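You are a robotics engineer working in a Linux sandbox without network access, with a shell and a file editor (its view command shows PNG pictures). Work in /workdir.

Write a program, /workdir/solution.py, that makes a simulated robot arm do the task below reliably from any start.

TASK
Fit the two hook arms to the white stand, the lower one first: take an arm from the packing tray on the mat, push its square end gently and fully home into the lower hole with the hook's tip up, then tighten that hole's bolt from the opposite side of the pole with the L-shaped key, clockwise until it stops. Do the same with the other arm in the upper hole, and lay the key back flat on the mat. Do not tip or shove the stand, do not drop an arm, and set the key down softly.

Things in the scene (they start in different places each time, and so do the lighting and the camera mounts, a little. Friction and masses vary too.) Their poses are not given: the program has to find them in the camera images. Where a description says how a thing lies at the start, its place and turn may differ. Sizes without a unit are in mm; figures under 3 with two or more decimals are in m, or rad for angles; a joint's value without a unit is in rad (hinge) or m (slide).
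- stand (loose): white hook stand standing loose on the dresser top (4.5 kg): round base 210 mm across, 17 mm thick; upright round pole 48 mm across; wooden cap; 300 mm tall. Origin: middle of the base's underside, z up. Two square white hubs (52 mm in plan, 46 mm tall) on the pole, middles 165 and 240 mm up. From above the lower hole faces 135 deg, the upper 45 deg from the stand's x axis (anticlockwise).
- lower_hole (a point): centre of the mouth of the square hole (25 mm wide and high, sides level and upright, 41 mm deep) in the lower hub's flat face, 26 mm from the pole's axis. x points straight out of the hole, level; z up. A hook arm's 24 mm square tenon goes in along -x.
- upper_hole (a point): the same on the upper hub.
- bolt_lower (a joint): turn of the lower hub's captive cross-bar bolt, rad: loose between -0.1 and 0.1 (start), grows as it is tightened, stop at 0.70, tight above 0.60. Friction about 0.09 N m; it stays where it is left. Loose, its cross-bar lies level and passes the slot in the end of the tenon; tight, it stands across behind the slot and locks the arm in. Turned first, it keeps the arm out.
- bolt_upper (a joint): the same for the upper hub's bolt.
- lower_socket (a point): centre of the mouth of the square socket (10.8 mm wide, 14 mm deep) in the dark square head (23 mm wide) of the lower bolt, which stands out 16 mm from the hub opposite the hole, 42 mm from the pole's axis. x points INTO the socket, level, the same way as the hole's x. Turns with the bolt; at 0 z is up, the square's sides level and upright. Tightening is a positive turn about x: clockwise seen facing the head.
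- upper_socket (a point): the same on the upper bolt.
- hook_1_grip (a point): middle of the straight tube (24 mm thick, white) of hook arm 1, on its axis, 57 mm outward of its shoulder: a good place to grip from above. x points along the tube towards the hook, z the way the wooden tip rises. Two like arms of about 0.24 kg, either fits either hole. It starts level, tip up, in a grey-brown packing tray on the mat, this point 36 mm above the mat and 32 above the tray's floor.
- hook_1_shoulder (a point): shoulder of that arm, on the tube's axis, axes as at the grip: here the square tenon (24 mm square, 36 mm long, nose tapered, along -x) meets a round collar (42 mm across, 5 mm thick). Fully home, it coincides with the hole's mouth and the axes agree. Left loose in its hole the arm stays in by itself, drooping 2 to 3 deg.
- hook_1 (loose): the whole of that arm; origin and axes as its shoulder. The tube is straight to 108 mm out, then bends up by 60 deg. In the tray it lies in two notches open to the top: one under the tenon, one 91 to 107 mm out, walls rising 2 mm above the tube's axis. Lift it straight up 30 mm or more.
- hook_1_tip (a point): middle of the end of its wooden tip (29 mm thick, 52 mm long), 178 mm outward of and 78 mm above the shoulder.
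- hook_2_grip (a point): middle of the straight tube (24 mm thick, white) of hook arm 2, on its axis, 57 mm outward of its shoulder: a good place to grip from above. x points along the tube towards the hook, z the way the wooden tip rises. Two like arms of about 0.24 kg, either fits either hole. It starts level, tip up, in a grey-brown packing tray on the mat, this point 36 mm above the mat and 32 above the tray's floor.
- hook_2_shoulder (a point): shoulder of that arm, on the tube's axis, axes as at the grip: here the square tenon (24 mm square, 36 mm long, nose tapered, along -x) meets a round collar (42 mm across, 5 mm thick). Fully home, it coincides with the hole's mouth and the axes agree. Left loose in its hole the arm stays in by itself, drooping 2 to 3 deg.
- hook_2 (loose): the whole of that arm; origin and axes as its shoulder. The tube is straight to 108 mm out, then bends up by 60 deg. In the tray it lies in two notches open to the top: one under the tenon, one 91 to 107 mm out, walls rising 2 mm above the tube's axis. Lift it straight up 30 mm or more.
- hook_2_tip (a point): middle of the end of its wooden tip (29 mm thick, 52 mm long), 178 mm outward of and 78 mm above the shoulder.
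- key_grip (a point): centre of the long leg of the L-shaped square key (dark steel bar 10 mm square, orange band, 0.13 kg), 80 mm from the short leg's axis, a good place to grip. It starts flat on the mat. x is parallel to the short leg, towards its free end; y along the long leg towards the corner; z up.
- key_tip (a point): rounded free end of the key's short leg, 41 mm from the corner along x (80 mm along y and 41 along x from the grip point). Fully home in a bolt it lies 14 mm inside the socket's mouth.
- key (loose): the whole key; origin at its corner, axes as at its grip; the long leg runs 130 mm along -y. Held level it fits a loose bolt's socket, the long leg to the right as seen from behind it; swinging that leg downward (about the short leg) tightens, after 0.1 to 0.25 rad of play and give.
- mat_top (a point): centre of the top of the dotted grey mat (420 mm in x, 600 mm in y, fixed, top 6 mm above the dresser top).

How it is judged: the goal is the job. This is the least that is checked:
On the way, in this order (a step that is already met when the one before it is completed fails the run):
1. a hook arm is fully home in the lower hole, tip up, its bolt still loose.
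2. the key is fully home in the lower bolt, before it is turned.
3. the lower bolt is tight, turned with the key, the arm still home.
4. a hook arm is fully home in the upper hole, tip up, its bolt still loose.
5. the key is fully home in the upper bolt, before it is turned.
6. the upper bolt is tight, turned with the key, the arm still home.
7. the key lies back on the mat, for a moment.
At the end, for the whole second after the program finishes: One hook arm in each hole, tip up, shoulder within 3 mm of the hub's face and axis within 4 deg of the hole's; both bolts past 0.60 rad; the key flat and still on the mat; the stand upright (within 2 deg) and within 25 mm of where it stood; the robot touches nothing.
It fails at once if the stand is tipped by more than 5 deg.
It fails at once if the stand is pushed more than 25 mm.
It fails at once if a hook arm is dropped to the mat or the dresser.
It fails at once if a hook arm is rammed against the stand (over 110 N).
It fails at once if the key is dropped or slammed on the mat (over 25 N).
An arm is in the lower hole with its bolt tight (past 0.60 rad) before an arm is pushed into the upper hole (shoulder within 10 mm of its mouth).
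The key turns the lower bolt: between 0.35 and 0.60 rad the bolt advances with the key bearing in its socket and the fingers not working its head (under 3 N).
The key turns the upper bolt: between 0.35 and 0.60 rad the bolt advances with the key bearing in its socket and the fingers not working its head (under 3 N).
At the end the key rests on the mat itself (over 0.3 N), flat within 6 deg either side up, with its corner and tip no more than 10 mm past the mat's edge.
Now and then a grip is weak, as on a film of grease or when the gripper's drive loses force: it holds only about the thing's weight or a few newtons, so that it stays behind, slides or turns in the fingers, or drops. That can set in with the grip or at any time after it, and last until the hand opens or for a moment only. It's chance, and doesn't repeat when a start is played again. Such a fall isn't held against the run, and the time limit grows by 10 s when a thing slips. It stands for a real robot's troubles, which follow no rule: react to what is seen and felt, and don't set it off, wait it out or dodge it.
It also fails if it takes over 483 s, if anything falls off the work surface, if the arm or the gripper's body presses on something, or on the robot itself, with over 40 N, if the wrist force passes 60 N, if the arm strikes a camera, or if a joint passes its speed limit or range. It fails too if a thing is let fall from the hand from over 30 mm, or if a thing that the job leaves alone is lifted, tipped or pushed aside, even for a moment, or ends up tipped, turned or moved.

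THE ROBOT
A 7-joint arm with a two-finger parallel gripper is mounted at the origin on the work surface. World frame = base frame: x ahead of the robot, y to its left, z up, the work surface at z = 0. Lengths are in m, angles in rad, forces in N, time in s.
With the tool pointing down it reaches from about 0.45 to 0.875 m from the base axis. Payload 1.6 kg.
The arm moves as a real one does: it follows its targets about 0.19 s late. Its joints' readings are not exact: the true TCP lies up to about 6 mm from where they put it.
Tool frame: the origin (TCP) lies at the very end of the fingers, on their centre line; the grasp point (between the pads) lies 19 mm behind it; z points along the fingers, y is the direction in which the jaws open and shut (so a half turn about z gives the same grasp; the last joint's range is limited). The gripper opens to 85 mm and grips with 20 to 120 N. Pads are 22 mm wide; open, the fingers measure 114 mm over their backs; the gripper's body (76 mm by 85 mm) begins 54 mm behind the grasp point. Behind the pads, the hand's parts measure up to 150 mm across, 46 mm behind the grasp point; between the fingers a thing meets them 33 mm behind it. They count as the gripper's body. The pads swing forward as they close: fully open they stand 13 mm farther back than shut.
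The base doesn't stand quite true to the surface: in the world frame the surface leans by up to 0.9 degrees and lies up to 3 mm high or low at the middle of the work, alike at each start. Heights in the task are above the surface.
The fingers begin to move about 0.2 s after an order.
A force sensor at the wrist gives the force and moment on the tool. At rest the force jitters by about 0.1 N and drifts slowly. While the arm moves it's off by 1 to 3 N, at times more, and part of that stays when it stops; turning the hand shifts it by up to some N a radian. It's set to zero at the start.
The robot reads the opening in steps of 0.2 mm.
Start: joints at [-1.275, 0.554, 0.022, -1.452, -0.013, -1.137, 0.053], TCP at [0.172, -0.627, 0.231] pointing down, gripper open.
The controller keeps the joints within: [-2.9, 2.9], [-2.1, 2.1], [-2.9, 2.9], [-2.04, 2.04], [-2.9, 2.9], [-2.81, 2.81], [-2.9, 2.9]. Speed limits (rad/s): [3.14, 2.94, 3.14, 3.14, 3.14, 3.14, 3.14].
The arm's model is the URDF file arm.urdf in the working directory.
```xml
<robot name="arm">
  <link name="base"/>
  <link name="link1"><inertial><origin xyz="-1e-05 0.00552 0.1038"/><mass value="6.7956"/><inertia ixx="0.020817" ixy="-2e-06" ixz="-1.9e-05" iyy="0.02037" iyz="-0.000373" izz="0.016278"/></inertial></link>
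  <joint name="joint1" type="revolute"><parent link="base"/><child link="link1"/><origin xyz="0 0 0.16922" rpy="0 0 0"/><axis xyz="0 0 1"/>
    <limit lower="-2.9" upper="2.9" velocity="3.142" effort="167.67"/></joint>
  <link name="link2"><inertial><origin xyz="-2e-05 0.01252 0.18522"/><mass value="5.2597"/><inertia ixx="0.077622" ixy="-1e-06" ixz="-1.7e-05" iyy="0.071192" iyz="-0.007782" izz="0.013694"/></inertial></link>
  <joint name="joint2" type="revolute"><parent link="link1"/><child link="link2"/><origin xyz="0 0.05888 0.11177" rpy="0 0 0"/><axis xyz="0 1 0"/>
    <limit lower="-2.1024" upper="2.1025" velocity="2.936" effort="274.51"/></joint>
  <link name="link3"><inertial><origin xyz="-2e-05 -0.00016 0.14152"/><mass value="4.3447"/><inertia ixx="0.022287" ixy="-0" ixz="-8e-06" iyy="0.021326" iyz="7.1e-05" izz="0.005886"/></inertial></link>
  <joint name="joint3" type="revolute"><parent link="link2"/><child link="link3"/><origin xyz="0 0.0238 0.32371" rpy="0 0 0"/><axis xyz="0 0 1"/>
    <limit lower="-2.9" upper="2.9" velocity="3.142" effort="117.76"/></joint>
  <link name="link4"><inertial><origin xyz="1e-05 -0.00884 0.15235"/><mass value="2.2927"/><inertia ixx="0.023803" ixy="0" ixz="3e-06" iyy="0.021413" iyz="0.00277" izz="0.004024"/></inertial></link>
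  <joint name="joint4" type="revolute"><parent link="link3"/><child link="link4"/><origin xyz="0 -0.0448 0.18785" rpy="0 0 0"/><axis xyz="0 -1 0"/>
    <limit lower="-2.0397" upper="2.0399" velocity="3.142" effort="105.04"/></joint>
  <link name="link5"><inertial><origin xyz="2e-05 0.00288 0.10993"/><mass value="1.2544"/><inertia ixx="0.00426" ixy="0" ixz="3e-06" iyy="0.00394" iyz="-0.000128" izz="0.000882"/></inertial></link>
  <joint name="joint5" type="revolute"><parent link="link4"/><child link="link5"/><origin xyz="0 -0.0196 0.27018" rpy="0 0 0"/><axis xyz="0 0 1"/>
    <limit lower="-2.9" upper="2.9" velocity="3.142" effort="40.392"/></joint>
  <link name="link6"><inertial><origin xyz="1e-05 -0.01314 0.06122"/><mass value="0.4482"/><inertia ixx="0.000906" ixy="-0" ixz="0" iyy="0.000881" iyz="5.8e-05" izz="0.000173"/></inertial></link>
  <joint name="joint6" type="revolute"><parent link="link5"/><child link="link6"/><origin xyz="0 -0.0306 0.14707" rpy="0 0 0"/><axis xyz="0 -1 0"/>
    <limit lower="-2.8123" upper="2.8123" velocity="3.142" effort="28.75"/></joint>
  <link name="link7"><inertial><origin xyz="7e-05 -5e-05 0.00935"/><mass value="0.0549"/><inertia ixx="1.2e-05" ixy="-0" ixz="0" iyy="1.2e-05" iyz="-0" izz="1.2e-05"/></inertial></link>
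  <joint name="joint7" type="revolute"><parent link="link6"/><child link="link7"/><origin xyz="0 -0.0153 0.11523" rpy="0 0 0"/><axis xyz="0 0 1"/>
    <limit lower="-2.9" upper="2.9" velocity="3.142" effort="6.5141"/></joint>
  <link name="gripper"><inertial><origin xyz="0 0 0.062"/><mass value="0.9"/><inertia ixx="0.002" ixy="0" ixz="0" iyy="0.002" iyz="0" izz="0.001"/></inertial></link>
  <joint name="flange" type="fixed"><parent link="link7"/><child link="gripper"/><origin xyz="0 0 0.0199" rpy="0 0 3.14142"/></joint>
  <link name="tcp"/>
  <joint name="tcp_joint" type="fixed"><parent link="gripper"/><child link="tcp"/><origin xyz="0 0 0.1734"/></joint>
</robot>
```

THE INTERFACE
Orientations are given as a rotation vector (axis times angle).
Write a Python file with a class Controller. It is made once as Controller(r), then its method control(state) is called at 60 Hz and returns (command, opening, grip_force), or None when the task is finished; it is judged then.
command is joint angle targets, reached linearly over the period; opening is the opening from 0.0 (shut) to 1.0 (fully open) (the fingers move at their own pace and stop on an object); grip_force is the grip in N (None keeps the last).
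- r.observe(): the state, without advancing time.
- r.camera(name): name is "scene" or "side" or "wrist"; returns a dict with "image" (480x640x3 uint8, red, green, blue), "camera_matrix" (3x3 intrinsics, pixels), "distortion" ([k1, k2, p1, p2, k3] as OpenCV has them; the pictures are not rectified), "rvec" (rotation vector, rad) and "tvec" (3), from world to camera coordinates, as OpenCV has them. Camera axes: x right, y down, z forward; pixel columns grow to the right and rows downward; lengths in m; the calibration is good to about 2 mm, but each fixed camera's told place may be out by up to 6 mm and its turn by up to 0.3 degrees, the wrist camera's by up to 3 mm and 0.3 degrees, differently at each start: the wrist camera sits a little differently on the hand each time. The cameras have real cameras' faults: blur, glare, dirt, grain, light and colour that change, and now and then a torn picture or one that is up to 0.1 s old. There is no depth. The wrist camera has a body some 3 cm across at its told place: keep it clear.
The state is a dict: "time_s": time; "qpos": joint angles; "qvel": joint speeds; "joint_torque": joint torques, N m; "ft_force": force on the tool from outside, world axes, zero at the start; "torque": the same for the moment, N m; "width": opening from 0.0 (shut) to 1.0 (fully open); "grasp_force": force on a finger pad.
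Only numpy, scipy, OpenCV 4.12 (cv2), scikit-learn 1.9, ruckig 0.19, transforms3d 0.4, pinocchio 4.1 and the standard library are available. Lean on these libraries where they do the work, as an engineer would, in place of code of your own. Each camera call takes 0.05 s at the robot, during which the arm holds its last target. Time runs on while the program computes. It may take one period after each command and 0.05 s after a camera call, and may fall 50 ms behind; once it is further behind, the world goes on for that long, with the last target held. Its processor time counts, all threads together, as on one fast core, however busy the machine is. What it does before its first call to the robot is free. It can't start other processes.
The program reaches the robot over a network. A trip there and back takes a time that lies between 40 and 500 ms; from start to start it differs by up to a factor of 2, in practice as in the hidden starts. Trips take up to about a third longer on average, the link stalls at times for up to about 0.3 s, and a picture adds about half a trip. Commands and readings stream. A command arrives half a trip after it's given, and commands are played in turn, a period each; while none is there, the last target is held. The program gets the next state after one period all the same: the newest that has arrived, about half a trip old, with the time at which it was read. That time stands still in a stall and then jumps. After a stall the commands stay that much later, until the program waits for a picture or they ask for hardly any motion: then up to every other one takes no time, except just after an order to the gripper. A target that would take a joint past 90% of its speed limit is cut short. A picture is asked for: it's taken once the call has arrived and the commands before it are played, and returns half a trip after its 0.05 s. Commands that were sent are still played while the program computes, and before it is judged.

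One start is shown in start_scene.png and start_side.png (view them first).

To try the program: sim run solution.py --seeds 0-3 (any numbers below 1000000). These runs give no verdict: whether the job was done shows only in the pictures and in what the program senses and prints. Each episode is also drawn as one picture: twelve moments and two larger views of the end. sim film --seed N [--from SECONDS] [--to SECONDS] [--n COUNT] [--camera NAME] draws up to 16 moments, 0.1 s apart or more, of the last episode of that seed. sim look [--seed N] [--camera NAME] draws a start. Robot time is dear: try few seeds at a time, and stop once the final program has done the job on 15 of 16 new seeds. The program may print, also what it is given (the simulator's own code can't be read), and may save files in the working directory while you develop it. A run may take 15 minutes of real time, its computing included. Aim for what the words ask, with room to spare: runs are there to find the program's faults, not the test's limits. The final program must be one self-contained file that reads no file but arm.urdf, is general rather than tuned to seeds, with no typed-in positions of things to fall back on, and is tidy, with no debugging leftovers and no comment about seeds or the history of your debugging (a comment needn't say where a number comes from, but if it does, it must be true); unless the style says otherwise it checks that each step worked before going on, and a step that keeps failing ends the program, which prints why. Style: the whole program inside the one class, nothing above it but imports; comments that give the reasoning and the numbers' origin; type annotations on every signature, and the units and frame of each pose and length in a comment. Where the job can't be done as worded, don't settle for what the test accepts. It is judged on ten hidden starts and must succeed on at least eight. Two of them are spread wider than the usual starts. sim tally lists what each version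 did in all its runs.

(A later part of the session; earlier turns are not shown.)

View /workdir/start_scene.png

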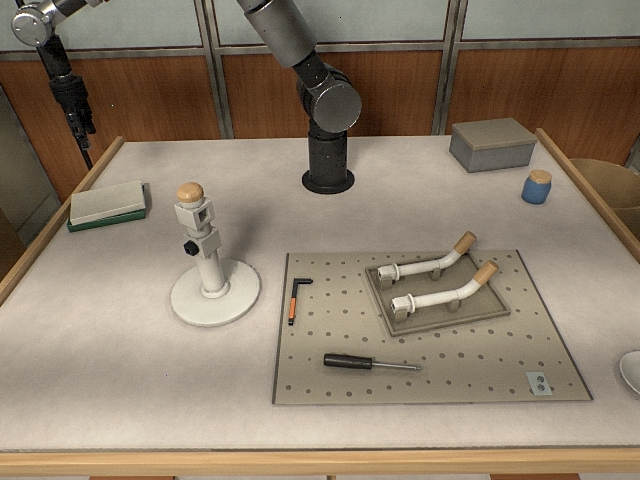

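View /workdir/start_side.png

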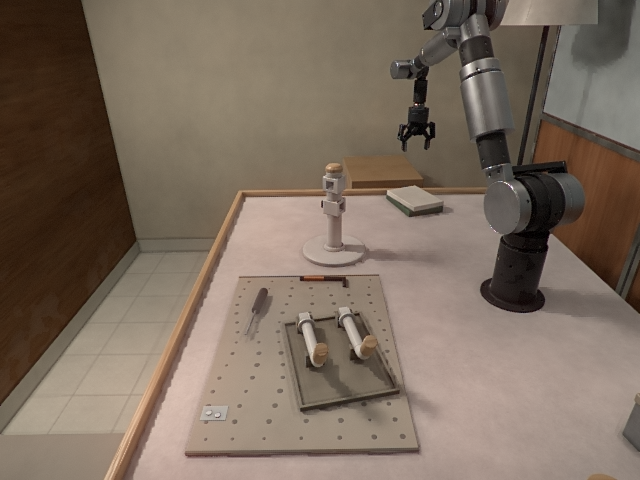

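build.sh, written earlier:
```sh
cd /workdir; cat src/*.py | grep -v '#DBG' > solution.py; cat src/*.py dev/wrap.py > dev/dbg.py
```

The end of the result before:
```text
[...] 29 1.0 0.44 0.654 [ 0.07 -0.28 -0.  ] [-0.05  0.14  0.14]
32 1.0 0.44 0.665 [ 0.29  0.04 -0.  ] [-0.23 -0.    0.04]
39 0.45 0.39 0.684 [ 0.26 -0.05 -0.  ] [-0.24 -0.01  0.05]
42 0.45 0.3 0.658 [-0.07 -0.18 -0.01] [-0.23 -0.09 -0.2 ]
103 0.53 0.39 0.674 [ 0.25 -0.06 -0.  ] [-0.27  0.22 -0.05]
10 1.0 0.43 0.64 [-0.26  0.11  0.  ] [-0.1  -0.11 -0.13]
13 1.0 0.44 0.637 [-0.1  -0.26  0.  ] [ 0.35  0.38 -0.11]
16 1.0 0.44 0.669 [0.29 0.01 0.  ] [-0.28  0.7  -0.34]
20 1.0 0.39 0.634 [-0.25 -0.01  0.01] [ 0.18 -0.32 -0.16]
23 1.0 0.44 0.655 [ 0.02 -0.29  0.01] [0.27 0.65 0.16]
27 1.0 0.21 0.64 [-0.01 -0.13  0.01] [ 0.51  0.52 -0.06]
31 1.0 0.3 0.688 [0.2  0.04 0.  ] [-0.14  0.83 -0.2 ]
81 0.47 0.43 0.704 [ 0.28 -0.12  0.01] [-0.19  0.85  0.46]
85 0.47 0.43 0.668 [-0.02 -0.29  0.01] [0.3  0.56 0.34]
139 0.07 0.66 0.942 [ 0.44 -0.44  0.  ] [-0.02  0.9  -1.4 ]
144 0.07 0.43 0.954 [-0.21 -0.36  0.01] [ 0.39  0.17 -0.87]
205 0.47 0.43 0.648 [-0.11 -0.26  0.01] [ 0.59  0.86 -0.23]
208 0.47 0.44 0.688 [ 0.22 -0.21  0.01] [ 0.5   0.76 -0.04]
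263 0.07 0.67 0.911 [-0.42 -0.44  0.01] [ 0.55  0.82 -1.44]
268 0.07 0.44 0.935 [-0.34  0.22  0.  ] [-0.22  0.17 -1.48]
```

```bash
cd /workdir; python3 - <<'E'
s=open('src/05_job.py').read()
def rep(a,b):
    global s
    assert a in s,a
    s=s.replace(a,b)
rep('''and
        # on past home in case the arm slides in the fingers. 9 N is half of what tips the stand.
        stops = (34, 31.5, 29, 23, 16, 9, 4, 1.5, 0.3, -0.9, -2, -3.5, -5, -7)
        short, _ = yield from self.push(self.hole(level), stops, 9.0, self.wrench())''','''and
        # a little past home to build up force.
        stops = (34, 31.5, 29, 23, 16, 9, 4, 1, -0.2, -1, -1.7, -2.4, -3.2)
        short, _ = yield from self.push(self.hole(level), stops, self.wrench())''')
rep("stops = (12, 10, 8, 5, 2, 0, -1.2, -2.4, -3.6)","stops = (12, 9.5, 7, 3, 0, -1, -1.7, -2.4, -3.2)")
rep("stops, 4.0, zero)","stops, zero)")
rep("seated = -0.0035 < short < 0.001","seated = -0.003 < short < 0.001")
rep("limit: float, zero","zero"); rep("resists with limit (N)","resists")
rep("        offset, start = np.zeros(6),","        limit, hunts = self.PUSH, 2\n        offset, start = np.zeros(6),")
rep('''            elif short < 0.006 or not (yield from self.hunt(goal, offset, -load[0], zero)):
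                break
''','''            elif short > 0.006 and hunts and (yield from self.hunt(goal, offset, -load[0], zero)):
                hunts -= 1
            else:
                break
''')
rep("np.linalg.norm(load[1:] * [1, 1, 0, 30, 30]) < 4:","np.linalg.norm(load[1:] * [1, 1, 0, 30, 30]) < -load[0]:")
rep('''        while turn < 1.05 and (turn < 0.75 or torque < 0.3):''','''        aim = aim @ self.pose(-0.0004)
        while turn < 0.99 and (turn < 0.75 or torque < 0.3):''')
rep("max(0.05, min(0.2, 0.8 - turn))","max(0.1, min(0.28, 0.8 - turn))")
rep("(0, 1.1), (-0.036","(0, 1.03), (-0.036")
rep("step[3] = max(0.1, min(0.28, 0.8 - turn))","step[3] = min(0.28, 0.8 - turn) if turn < 0.79 else 0.1")
rep("(0, -0.25, 0.25, -0.5, 0.5, -0.75, 0.75)","self.grid(0.125, 0.75)[:, 0]")
rep('''        for stop in [-stop''','''        if start < -stops[0] / 1000 - 0.006:
            yield from self.glide(goal @ self.pose(-stops[0] / 1000 - 0.004), 0.05, plug, rest=False)
        for stop in [-stop''')
open('src/05_job.py','w').write(s)
s=open('src/00_head.py').read()
rep("    SENSOR","    PUSH = 3.5  # N at which a push ends; the stand was seen to slide at 8.7 N\n    SENSOR")
rep("0.68 ","0.70 ")
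open('src/00_head.py','w').write(s)
E
sh build.sh; time sim run dev/dbg.py --seeds 3-6 > r1.txt; cat r1.txt | cut -c1-170
```

```text
seed 3: ran (295.67 s, 15.08 s of it while the program computed)
  peaks (forces smoothed over 0.04 s; joint_speed as a share of its limit): {'wrist_N': 11.95, 'joint_speed': 0.46}
  printed:
       0.0 == survey
       0.9 the stand 0.202 [0.155] 12
       0.9 hook arm 1 0.153 [0.127] 10
       0.9 hook arm 2 0.144 [0.065] 11
       0.9 the key 0.185 [0.092] 11
      30.0 cal 0.063 [44 23 26 16  0 37 22 13 37] [ 0.69  6.07  0.98 -2.05 -3.84 -1.68 -1.53 -2.04  1.12 -1.94  2.25  2.22 -0.58  1.29 -2.29  2.65 -4.9  -1.97 -1.75  0.02
      30.0 the stand [ 545.3  -276.59    0.21    0.01   -0.03    9.59] [-3.81  2.62 10.23] [0.76 0.8  0.67 0.7  0.74]
      30.0 hook arm 1 [469.54 223.93  42.01   0.05   0.01  74.78] [ 2.46  2.04 13.7 ] [0.68 0.81 0.76 0.78]
      30.0 hook arm 2 [566.04 197.64  42.02  -0.07   0.04  74.79] [ 2.57  2.92 13.84] [0.72 0.67 0.71 0.64]
      30.0 the key [499.72 -14.56  11.    -0.01  -0.    87.88] [ 0.21  2.39 -2.12] [0.88 0.65 0.81 0.72]
      30.0 bolt 0 0.08 [ 0.13  0.13 -0.45 86.35] 0.617
      30.0 bolt 1 0.06 [-0.19 -0.28  0.38 43.12] 0.634
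      30.0 == fit_arm 0
      39.0 shut [ 57.    -0.17 -17.   179.44  -0.     0.  ] [ 0.07 -0.37 -5.85 -0.01  0.04  0.03] 22.789 35.488
      45.4 grip 0.161 0.158 [-0.59 -0.24  1.59  0.41 -0.99 -0.68] 98
      63.1 push [1. 0. 0. 0. 0. 0.] 0.017 [-6.84 -0.26  1.53  0.    0.05 -0.04] 98
      71.3 stand [-0.13 -0.13  0.07 -0.08 -0.19 -3.73] 0.737
      71.3 seated [ 0.95 -0.19 -0.2  -5.25 67.51 15.91] 0.622
      71.3 == tighten 0
      79.4 shut [  0.  -66.   -3.7 180.    0.  -90. ] [-0.13 -0.27 -9.27 -0.02 -0.01  0.02] 8.6 39.246
      85.8 grip 0.181 0.223 [  -0.34   -1.23  -12.48 -106.7    23.67    3.94] 103
      89.6 grip 0.245 0.239 [ 0.06 -0.14  1.52  8.33  7.05 -0.65] 100
      95.8 push [-9.5  0.   0.   0.   0.   0. ] 9.423 [-1.02 -0.07 -2.09  0.01 -0.    0.  ] 100
      97.1 push [-7.    0.   -0.07  0.    0.    0.  ] 7.52 [-3.9  -0.62 -2.43 -0.03 -0.06 -0.03] 100
      99.6 hunt 0.0 0.5 0.04 [-3.64 -1.17 -2.84  0.02  0.01  0.02]
     102.4 hunt -0.5 0.0 -0.04 [-3.61 -0.56 -2.58  0.05 -0.04 -0.  ]
     105.1 hunt -0.0 -0.5 0.04 [-3.75 -1.12 -2.12  0.06 -0.06 -0.01]
     107.9 hunt 0.5 -0.0 -0.04 [-4.16 -1.68 -2.36  0.01 -0.04 -0.  ]
     111.0 hunt 0.0 2.5 0 [-3.81 -0.31 -4.38 -0.01 -0.05 -0.03]
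     113.8 hunt -2.165 1.25 0 [-3.56  3.09 -3.68  0.07 -0.07 -0.02]
     116.6 hunt -2.165 -1.25 0 [-2.55  3.22 -1.28  0.01 -0.02 -0.  ]
     119.5 hunt -0.0 -2.5 0 [-0.08 -0.24 -0.64  0.08 -0.03  0.  ]
     123.4 push [ 1.   -0.   -2.57  0.    0.    0.  ] -0.742 [-1.63 -0.21 -0.62  0.04 -0.03 -0.  ] 100
     124.6 push [ 1.7  -0.   -2.57  0.    0.    0.  ] -1.51 [-3.69 -0.57 -0.55  0.04 -0.07 -0.02] 100
     126.5 turn 0.366 [-1.86  1.83 -0.26 -0.08 -0.05 -0.02] 100
     128.5 turn 0.646 [ 0.18  6.43  0.04 -0.04  0.03 -0.  ] 100
     130.1 turn 0.8 [ 0.52  7.89 -0.2  -0.04 -0.01 -0.03] 100
     131.6 turn 0.9 [ 0.53  7.69  0.04 -0.1  -0.01 -0.03] 100
     133.2 turn 1.0 [ 0.81  7.74  0.83 -0.15  0.04 -0.01] 100
     135.1 back [-0.08  7.71 -1.3   0.09 -0.03 -0.02]
     136.6 out [ 1.21  6.55 -1.21  0.06  0.01  0.02]
     138.6 out [ 0.03 -0.27 -0.33  0.09  0.05  0.04]
     140.4 grip 0.229 0.225 [ 0.33  0.47  1.03 29.82 48.78  0.39] 100
     146.7 stand [-1.03  0.25 -0.03 -0.04 -0.08 -4.13] 0.694
     149.6 stand [-0.55 -0.01  0.05 -0.07 -0.3  -6.67] 0.664
     149.6 bolt 0 0.68 [  0.77  -0.01  -0.46 704.49] 0.717
     149.6 == return_key
     153.2 grip 0.214 0.218 [-0.38 -0.07  1.8  13.39 46.47  0.64] 100
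     174.7 down -2.0 [-0.43  0.38  6.76] 0.0
     177.3 relocate [ 0.22  0.87  0.   -0.02 -0.05 -1.33] 0.77
     177.3 == fit_arm 1
     185.7 shut [ 57.    -0.2  -17.   179.31  -0.     0.  ] [ 0.04  0.08 -6.85  0.03 -0.04  0.03] 22.789 35.451
     191.0 grip 0.198 0.197 [-0.39  0.07  1.25  3.29 -6.73 -0.11] 98
     207.3 push [0.2 0.  0.  0.  0.  0. ] 0.117 [-1.94  0.03 -0.06 -0.   -0.04 -0.04] 98
     208.4 push [1. 0. 0. 0. 0. 0.] 0.058 [-6.53  0.11  0.06 -0.01 -0.04 -0.1 ] 98
     213.3 stand [-0.16  0.36  0.04 -0.13  0.1   9.25] 0.69
     213.3 seated [ 1.31 -0.04 -0.04 -0.45 53.81 -3.38] 0.568
     213.3 == tighten 1
     224.8 shut [  0.  -66.   -3.7 180.    0.  -90. ] [-0.49 -0.89 -9.84  0.05  0.    0.01] 8.6 39.256
     231.5 grip 0.172 0.18 [ 0.16 -1.74  0.64 -2.18 -5.37 -2.08] 103
     238.8 push [-7.    0.03  0.    0.   -0.04  0.  ] 7.428 [-4.72  1.06 -0.25  0.   -0.05 -0.04] 103
     241.4 hunt 0.0 0.5 0.04 [-4.71  0.82 -0.47 -0.   -0.05 -0.05]
     244.2 hunt -0.5 0.0 -0.04 [-4.21  2.67 -0.35 -0.06 -0.02 -0.04]
     247.1 hunt -0.0 -0.5 0.04 [-5.34  0.26 -0.21 -0.   -0.05 -0.05]
     249.8 hunt 0.5 -0.0 -0.04 [-0.36  1.86 -0.08  0.01 -0.03 -0.  ]
     251.2 push [ -3.     0.58  -0.   -40.    -0.04   0.  ] 2.997 [-0.47  2.79 -0.23 -0.02 -0.03 -0.02] 102
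     252.5 push [  0.     0.69  -0.   -40.    -0.04   0.  ] -0.003 [-0.95  3.34  0.   -0.01 -0.07 -0.04] 103
     253.6 push [  1.     0.82  -0.   -40.    -0.3    0.  ] -0.774 [-1.66  3.03  0.04 -0.03 -0.04 -0.04] 103
     254.7 push [  1.7    0.94  -0.   -40.    -0.3    0.  ] -1.457 [-4.37  1.62 -0.03 -0.02 -0.05 -0.05] 103
     256.8 turn 0.283 [-6.74 -0.44  0.71 -0.08 -0.04 -0.03] 103
     258.8 turn 0.563 [-6.67  0.18  1.33 -0.11 -0.02 -0.04] 103
     260.7 turn 0.8 [-6.63  0.43  1.64 -0.09 -0.02 -0.04] 103
     262.2 turn 0.9 [-6.31  0.44  2.13 -0.12 -0.01 -0.03] 103
     263.7 turn 1.0 [-6.29  0.67  2.91 -0.26 -0.01 -0.05] 103
     265.9 back [-0.93  2.74  0.47  0.02 -0.05 -0.02]
     267.3 out [ 0.44  2.61  0.34 -0.03  0.01  0.  ]
     268.9 out [0.16 0.13 0.07 0.04 0.03 0.02]
     270.7 grip 0.2 0.201 [-2.26 -1.97  0.86 -9.38  5.4  19.02] 103
     277.1 stand [ 0.25 -0.06  0.04  0.    0.09 -2.56] 0.718
     277.1 bolt 1 0.68 [ -0.34  -0.25   0.53 718.28] 0.706
     277.1 == return_key
     281.7 grip 0.223 0.225 [-0.59 -1.84  2.39 20.26 -2.09  8.12] 103
     290.4 down -0.0 [-0.92  0.56  6.11] 0.0
     293.0 relocate [-0.09 -2.03  0.    0.02 -0.01 -0.1 ] 0.862
    Both arms are fitted and bolted, and the key is back on the mat.
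    saved data/run_2201645.pkl deque([34, 37, 36, 36, 34], maxlen=5)
seed 4: ran (228.17 s, 14.63 s of it while the program computed)
  peaks (forces smoothed over 0.04 s; joint_speed as a share of its limit): {'wrist_N': 9.22, 'joint_speed': 0.46}
  printed:
       0.0 == survey
       1.0 the stand 0.183 [0.139] 12
       1.0 hook arm 1 0.145 [0.079] 10
       1.0 hook arm 2 0.132 [0.079] 11
       1.0 the key 0.199 [0.111] 11
      27.6 cal 0.06 [44 29 28 27  0 32 27 11 39] [-0.    5.09  0.97 -2.64 -3.85 -1.63 -0.84 -0.74  3.22  0.34 -2.18  0.79  2.25  2.77 -0.92 -5.4   2.82 -0.77  4.54  0.39 
      27.6 the stand [ 577.93 -282.3     0.16    0.03   -0.01  -15.55] [ -0.25  -7.72 -27.01] [0.87 0.75 0.71 0.77 0.82]
      27.6 hook arm 1 [457.67 232.52  42.    -0.01  -0.01  86.08] [-2.01 -2.58  1.46] [0.74 0.73 0.74 0.76]
      27.6 hook arm 2 [557.52 225.7   42.03  -0.02   0.    86.09] [-2.31 -3.82 19.11] [0.76 0.68 0.73 0.63]
      27.6 the key [529.93  52.8   11.01  -0.02  -0.01  89.6 ] [-3.81 -0.79 -7.02] [0.93 0.67 0.87 0.7 ]
      27.6 bolt 0 -0.02 [-0.26 -0.29  0.36 11.39] 0.72
      27.6 bolt 1 0.02 [ 0.05  0.02 -0.14 15.61] 0.759
      27.6 == fit_arm 0
      36.2 shut [ 57.    -0.17 -17.   179.44  -0.     0.  ] [ 0.4   0.37 -6.33  0.07 -0.04  0.02] 22.789 35.873
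      41.5 grip 0.172 0.17 [ 0.67 -0.07  1.17 -3.71 -8.3  -1.47] 98
      57.8 push [1. 0. 0. 0. 0. 0.] 0.013 [-6.43  0.79  0.76 -0.01  0.02 -0.08] 98
      63.2 stand [-0.35 -0.14  0.07 -0.03 -0.23  1.23] 0.776
      63.2 seated [ 1.16 -0.14 -0.22  0.18 45.31 10.  ] 0.57
      63.2 == tighten 0
      70.6 shut [  0.  -66.   -3.7 180.    0.  -90. ] [-0.29 -0.33 -9.   -0.01 -0.    0.01] 8.6 39.298
      78.3 grip 0.224 0.22 [-1.56 -0.44 -1.84 -7.97 -5.73 12.68] 103
      89.7 push [ 1.7   0.    0.    0.   -0.02  0.  ] -1.352 [-3.35 -0.58 -0.34  0.01 -0.02 -0.01] 103
      90.7 push [ 2.4   0.    0.    0.   -0.02  0.  ] -1.884 [-5.61 -1.31 -0.62  0.   -0.03 -0.01] 103
      92.6 turn 0.291 [-5.42 -1.48  0.34 -0.1  -0.01 -0.02] 103
      94.5 turn 0.571 [-4.96 -1.69  0.84 -0.05  0.03  0.  ] 103
      96.3 turn 0.8 [-3.8  -2.79  1.11 -0.01 -0.01  0.02] 103
      97.7 turn 0.9 [-3.47 -1.66  1.21 -0.06 -0.05 -0.  ] 103
      99.2 turn 1.0 [-2.58  0.44  2.11 -0.17  0.01  0.01] 103
     101.0 back [-2.74  0.7   0.48  0.05 -0.02  0.  ]
     102.4 out [ 0.09  0.78 -0.03  0.06 -0.01  0.01]
     103.8 out [-0.18 -0.37 -0.32  0.11 -0.02  0.02]
     105.5 grip 0.183 0.182 [-0.22 -0.77  0.77  1.7  -9.07  1.34] 103
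     111.6 stand [-0.05  0.23  0.01 -0.1  -0.05 -7.89] 0.641
     111.6 bolt 0 0.62 [  0.45  -0.33   0.49 671.72] 0.665
     111.6 == return_key
     115.3 grip 0.249 0.244 [-1.28 -0.58  1.27  7.4  -1.63  9.73] 103
     122.9 down -0.0 [-0.22  0.42  3.72] 0.0
     125.4 relocate [-0.23 -0.61  0.    0.08 -0.03 -2.08] 0.868
     125.4 == fit_arm 1
     133.1 shut [ 57.    -0.17 -17.   179.43  -0.     0.  ] [-0.16 -0.01 -7.16 -0.   -0.01  0.03] 22.789 35.37
     138.5 grip 0.173 0.173 [  1.54   0.73   2.13 -14.51  -0.17  -5.13] 98
     154.7 push [1. 0. 0. 0. 0. 0.] -0.061 [-5.65  0.46 -0.69 -0.03 -0.07 -0.01] 98
     159.3 stand [ 0.27  0.04 -0.   -0.03  0.12 -3.63] 0.72
     159.3 seated [ 1.42 -0.29 -0.25 -0.39 53.32  5.79] 0.54
     159.3 == tighten 1
     170.2 shut [  0.  -66.   -3.7 180.    0.  -90. ] [-0.16 -0.1  -8.11 -0.04 -0.01  0.03] 8.6 39.192
     176.7 grip 0.166 0.163 [-0.27 -0.29  0.82 -1.65 -1.12 -0.99] 103
     188.2 push [ 1.7   0.    0.    0.   -0.26  0.  ] -1.384 [-3.05 -0.57 -0.08 -0.   -0.03 -0.02] 103
     189.2 push [ 2.4   0.    0.    0.   -0.26  0.  ] -1.926 [-5.38 -1.52 -0.14  0.02 -0.04 -0.02] 103
     191.1 turn 0.296 [-6.63 -3.45  1.12 -0.01 -0.01  0.01] 103
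     193.0 turn 0.576 [-6.55 -2.64  1.6  -0.03 -0.01 -0.  ] 103
     194.8 turn 0.8 [-6.5  -2.58  1.48  0.03 -0.01  0.01] 103
     196.2 turn 0.9 [-6.13 -2.42  2.1  -0.01  0.    0.01] 103
     197.6 turn 1.0 [-5.7  -1.85  2.77 -0.12  0.04  0.01] 103
     199.5 back [-2.    0.47 -0.08  0.11 -0.04  0.01]
     200.8 out [-0.11 -0.32 -0.41  0.1  -0.03  0.  ]
     202.3 out [ 0.09 -0.42 -0.45  0.13 -0.    0.02]
     203.9 grip 0.159 0.155 [-1.37 -0.2   0.55  4.8  -0.32  7.25] 103
     210.0 stand [ 0.25 -0.02  0.04  0.05  0.1   3.29] 0.68
     210.0 bolt 1 0.68 [ -0.     0.14   0.06 683.39] 0.611
     210.0 == return_key
     215.6 grip 0.245 0.243 [-1.04 -0.3   1.53  8.93 -2.94  8.64] 103
     223.3 down -0.0 [-0.31  0.24  4.67] 0.0
     225.7 relocate [-0.31 -0.38  0.    0.07  0.01 -0.17] 0.835
    Both arms are fitted and bolted, and the key is back on the mat.
    saved data/run_2200948.pkl deque([30, 29, 30, 31, 29], maxlen=5)
seed 5: ran (243.19 s, 14.58 s of it while the program computed)
  peaks (forces smoothed over 0.04 s; joint_speed as a share of its limit): {'wrist_N': 10.15, 'joint_speed': 0.47}
  printed:
       0.0 == survey
       1.0 the stand 0.213 [0.161] 12
       1.0 hook arm 1 0.147 [0.114] 10
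       1.0 hook arm 2 0.142 [0.086] 11
       1.0 the key 0.163 [0.086] 11
      30.4 cal 0.064 [36 15 22 19  0 18 19 17 21] [ 0.12  4.9   1.4  -2.92 -4.31 -1.65 -1.76  0.29 -1.67  1.33 -2.93  2.21  1.18  0.5   3.36 -2.93  3.99 -0.02  0.85 -0.49
      30.4 the stand [ 600.87 -254.46    0.17   -0.     -0.02   -8.37] [-1.91 -4.74 10.99] [0.82 0.73 0.7  0.71 0.73]
      30.4 hook arm 1 [495.84 139.52  42.02   0.05  -0.01  78.4 ] [ 2.41 -0.66 24.38] [0.75 0.83 0.73 0.82]
      30.4 hook arm 2 [593.79 119.32  42.02   0.02   0.01  78.41] [ -0.36   2.68 -10.38] [0.77 0.67 0.75 0.68]
      30.4 the key [496.95   4.13  11.02  -0.    -0.01  81.27] [  0.74   2.02 -65.06] [0.75 0.64 0.85 0.63]
      30.4 bolt 0 0.08 [-0.01  0.21 -0.05 41.4 ] 0.686
      30.4 bolt 1 0.08 [ 0.21 -0.37 -0.08 92.56] 0.745
      30.4 == fit_arm 0
      39.5 shut [ 57.    -0.19 -17.   179.37  -0.     0.  ] [ 0.58 -0.41 -5.92 -0.   -0.01  0.02] 22.789 35.821
      44.7 grip 0.198 0.198 [  0.64   0.04   0.66 -23.33  -5.61  -3.62] 98
      62.4 push [ 1.    0.    0.    0.   -0.26  0.  ] -0.386 [-4.46  0.13  0.25  0.04 -0.03  0.  ] 98
      68.2 stand [ 0.35  0.38  0.02 -0.21  0.12 -3.17] 0.649
      68.2 seated [-0.21 -0.11 -0.11 -4.31 36.01 -2.79] 0.751
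      68.2 == tighten 0
      76.2 shut [  0.  -66.   -3.7 180.    0.  -90. ] [-0.44 -0.36 -9.92 -0.03 -0.    0.02] 8.6 39.388
      83.9 grip 0.248 0.253 [ -0.47  -0.66  -0.56 -17.96  -7.88   6.06] 103
      95.4 push [1. 0. 0. 0. 0. 0.] -0.68 [-2.24  0.3  -0.69 -0.04  0.   -0.  ] 103
      96.5 push [1.7 0.  0.  0.  0.  0. ] -1.308 [-5.24 -0.98 -0.81 -0.02 -0.01 -0.01] 103
      98.6 turn 0.321 [-3.84 -2.04  0.26 -0.06  0.02  0.01] 103
     100.7 turn 0.601 [-3.03 -0.28  0.29 -0.06  0.02  0.01] 103
     102.7 turn 0.8 [-1.8   2.6   0.09 -0.01  0.02  0.01] 103
     104.2 turn 0.9 [-1.33  3.75  0.38 -0.06  0.02  0.01] 103
     105.7 turn 1.0 [-1.99  3.07  1.72 -0.17  0.   -0.01] 103
     107.7 back [-3.36  0.55  0.05  0.06 -0.    0.01]
     109.2 out [-0.05 -0.04 -0.32  0.05 -0.01 -0.01]
     110.8 out [ 0.3  -0.03 -0.38  0.04  0.04  0.01]
     112.6 grip 0.205 0.203 [-0.05 -1.02  1.   -5.03  6.69  2.45] 103
     119.2 stand [ 0.28  0.2   0.01 -0.11  0.06 -4.48] 0.667
     119.2 bolt 0 0.68 [ -0.37  -0.35   0.48 704.01] 0.639
     119.2 == return_key
     122.9 grip 0.231 0.23 [-0.33 -0.61  1.2   5.68  5.9   6.53] 103
     131.5 down -0.0 [-1.12  0.5   5.51] 0.0
     134.4 relocate [ 0.02 -0.63 -0.    0.05  0.01 -1.75] 0.879
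     134.4 == fit_arm 1
     142.8 shut [ 57.    -0.2  -17.   179.34  -0.     0.  ] [ 0.17 -0.04 -7.52  0.05 -0.02 -0.  ] 22.789 35.374
     148.1 grip 0.176 0.182 [ 0.43 -0.04  3.   -3.43 -0.43 -0.11] 98
     165.8 push [1. 0. 0. 0. 0. 0.] -0.372 [-3.86 -0.22 -0.52  0.01 -0.03  0.02] 98
     170.7 stand [-0.12  0.14  0.02 -0.01  0.01  0.46] 0.744
     170.7 seated [ 0.76 -0.15 -0.13 -0.3  59.99  3.31] 0.531
     170.7 == tighten 1
     182.3 shut [  0.  -66.   -3.7 180.    0.  -90. ] [ -0.79   0.24 -10.58   0.04   0.03  -0.01] 8.6 39.452
     189.0 grip 0.157 0.155 [ 0.08 -0.51  0.97  0.4   1.14 -1.1 ] 103
     200.5 push [ 1.   -0.03  0.    0.    0.    0.  ] -0.706 [-2.69 -2.11 -0.05  0.02 -0.    0.  ] 103
     201.6 push [ 1.7  -0.11  0.    0.    0.    0.  ] -1.246 [-4.97 -2.9  -0.04  0.02 -0.03 -0.01] 103
     203.8 turn 0.373 [-5.91 -4.39  1.43 -0.03  0.03  0.02] 103
     205.8 turn 0.653 [-6.14 -3.82  1.75  0.02  0.01  0.01] 103
     207.5 turn 0.8 [-6.07 -3.19  1.78  0.02  0.01  0.01] 103
     209.0 turn 0.9 [-6.06 -2.96  2.28 -0.03 -0.01 -0.  ] 103
     210.5 turn 1.0 [-5.62 -2.24  2.93 -0.14  0.02 -0.  ] 103
     212.7 back [-0.82  1.35  0.09  0.1   0.02  0.01]
     214.1 out [0.31 0.28 0.05 0.07 0.03 0.02]
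     215.7 out [ 0.24 -0.57 -0.06  0.11  0.04  0.02]
     217.5 grip 0.154 0.153 [-0.26 -0.4   1.04  1.19  9.89  3.55] 103
     224.0 stand [ 0.32 -0.05  0.06  0.01  0.07 -1.03] 0.691
     224.0 bolt 1 0.68 [  0.02   0.05  -0.5  695.68] 0.676
     224.0 == return_key
     229.7 grip 0.215 0.215 [-0.54 -0.24  1.6  10.58  8.39  7.47] 103
     238.0 down -0.0 [-1.91  0.29  7.68] 0.0
     240.6 relocate [-0.03 -0.29 -0.    0.03  0.03 -1.12] 0.869
    Both arms are fitted and bolted, and the key is back on the mat.
    saved data/run_2201094.pkl deque([35, 36, 37, 37, 36], maxlen=5)
seed 6: ran (176.53 s, 13.21 s of it while the program computed)
  peaks (forces smoothed over 0.04 s; joint_speed as a share of its limit): {'wrist_N': 16.76, 'joint_speed': 0.46}
  printed:
       0.0 == survey
       0.9 the stand 0.186 [0.144] 12
       0.9 hook arm 1 0.162 [0.093] 10
       0.9 hook arm 2 0.154 [0.067] 11
       0.9 the key 0.174 [0.09] 11
      30.6 cal 0.072 [37 25 18 11  0 16 13 15 30] [ 0.6   4.72  2.36 -2.65 -4.16 -1.73 -1.34 -1.08  0.05  2.48  0.94  2.52  1.23  0.64  0.41  2.77 -0.2  -2.06 -4.84 -0.72
      30.6 the stand [ 527.67 -283.88    0.22    0.02   -0.01    8.17] [ -2.61   1.53 -14.51] [0.77 0.74 0.65 0.77 0.82]
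      30.6 hook arm 1 [495.65 181.22  42.01   0.09   0.01  94.06] [1.71 1.94 0.99] [0.79 0.81 0.78 0.84]
      30.6 hook arm 2 [595.53 188.27  42.02  -0.06   0.03  94.16] [0.61 1.11 2.72] [0.72 0.77 0.77 0.62]
      30.6 the key [420.17  24.2   11.01   0.     0.02  83.36] [-1.05  1.19  6.31] [0.73 0.65 0.89 0.81]
      30.6 bolt 0 0.08 [-0.46 -0.24  0.35 66.16] 0.662
      30.6 bolt 1 0.02 [ 0.01  0.06 -0.04 20.26] 0.679
      30.6 == fit_arm 0
      39.9 shut [ 57.    -0.14 -17.   179.53  -0.     0.  ] [ 0.63 -0.34 -5.69 -0.02  0.01  0.02] 22.789 35.48
      46.9 grip 0.159 0.159 [-0.01 -0.07  1.96  3.79 -2.98 -1.  ] 98
      64.1 push [0.2 0.  0.  0.  0.  0. ] 0.482 [-4.02  0.32  0.45 -0.04 -0.03 -0.05] 98
      72.6 stand [-0.3  -0.08  0.08 -0.09 -0.18  0.65] 0.783
      72.6 seated [ 1.06 -0.16 -0.21 -0.41 49.34  5.06] 0.706
      72.6 == tighten 0
      81.2 shut [  0.  -66.   -3.7 180.    0.  -90. ] [ 0.08 -0.51 -4.6   0.02 -0.02  0.01] 8.6 38.524
      87.7 grip 0.153 0.215 [  -1.47   -1.53   -9.96 -118.31   -5.49   10.97] 102
      92.1 grip 0.226 0.225 [-0.42 -0.1  -0.03 -0.98  0.41  1.42] 102
     104.7 push [ 1.   -0.05  0.    0.    0.    0.  ] -0.441 [-4.66 -2.84 -0.07  0.03  0.01  0.01] 102
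     106.8 turn 0.346 [-4.06 -3.09  0.36 -0.1   0.06  0.01] 102
     108.9 turn 0.626 [-3.51 -3.78  0.46 -0.13  0.1   0.02] 102
     110.8 turn 0.8 [-3.56 -3.82  0.3  -0.13  0.09  0.01] 102
     112.4 turn 0.9 [-3.4  -3.76  0.46 -0.16  0.05 -0.  ] 102
     114.1 turn 1.0 [-3.15 -3.64  1.24 -0.27  0.06 -0.01] 102
     116.3 back [-2.69  0.66 -0.05  0.   -0.01 -0.01]
     117.8 out [ 0.28  0.54 -0.09 -0.02  0.04 -0.01]
     119.5 out [ 0.15  0.26 -0.01 -0.04  0.04 -0.02]
     121.4 grip 0.231 0.231 [ 0.71  0.03  1.91 12.11 -4.84 -6.66] 102
     128.0 stand [-0.04  0.2   0.03  0.02 -0.   -1.96] 0.826
     128.0 bolt 0 0.68 [  0.16   0.68  -0.49 711.86] 0.707
     128.0 == return_key
     131.9 grip 0.182 0.18 [ 0.95  0.33  2.04 14.42 11.01 -5.48] 102
     150.4 down -0.4 [-0.43 -0.79  7.01] 0.0
     153.1 relocate [ 1.02  0.48 -0.01  0.09 -0.04 -1.13] 0.829
     153.1 == fit_arm 1
     162.2 shut [ 57.    -0.18 -17.   179.38  -0.     0.  ] [ 1.04 -0.03 -6.27  0.01 -0.04  0.02] 22.789 35.075
     164.0 WEAK 0
     164.4 weak over 0
    167 s, fit_arm: hook arm 1 slipped out of the fingers; trying again.
     168.1 == fit_arm 1
    Traceback (most recent call last):
      File "/workdir/dev/dbg.py", line 1351, in control
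        try: out=super().control(st)
                 ~~~~~~~~~~~~~~~^^^^
      File "/workdir/dev/dbg.py", line 100, in control
        next(self.job)
        ~~~~^^^^^^^^^^
      File "/workdir/dev/dbg.py", line 115, in run
        yield from self.insist(self.fit_arm, level)
      File "/workdir/dev/dbg.py", line 124, in insist
        return (yield from step(*arguments))
                ^^^^^^^^^^^^^^^^^^^^^^^^^^^
      File "/workdir/dev/dbg.py", line 186, in fit_arm
        yield from self.find_again(hook)
      File "/workdir/dev/dbg.py", line 606, in find_again
        best = max(best, self.tumble(views, thing, guess), key=lambda each: each[0])
                         ^^^^^^^^^^^
    AttributeError: 'Controller' object has no attribute 'tumble'. Did you mean: 'table'?
    
    saved data/run_2200390.pkl deque([39, 40, 40, 39, 39], maxlen=5)
seed 3 drawn, picture: /workdir/pics/film_12_3.png
seed 4 drawn, picture: /workdir/pics/film_12_4.png
seed 5 drawn, picture: /workdir/pics/film_12_5.png
seed 6 drawn, picture: /workdir/pics/film_12_6.png
4 run

real	5m45.656s
user	0m0.017s
sys	0m0.021s
```

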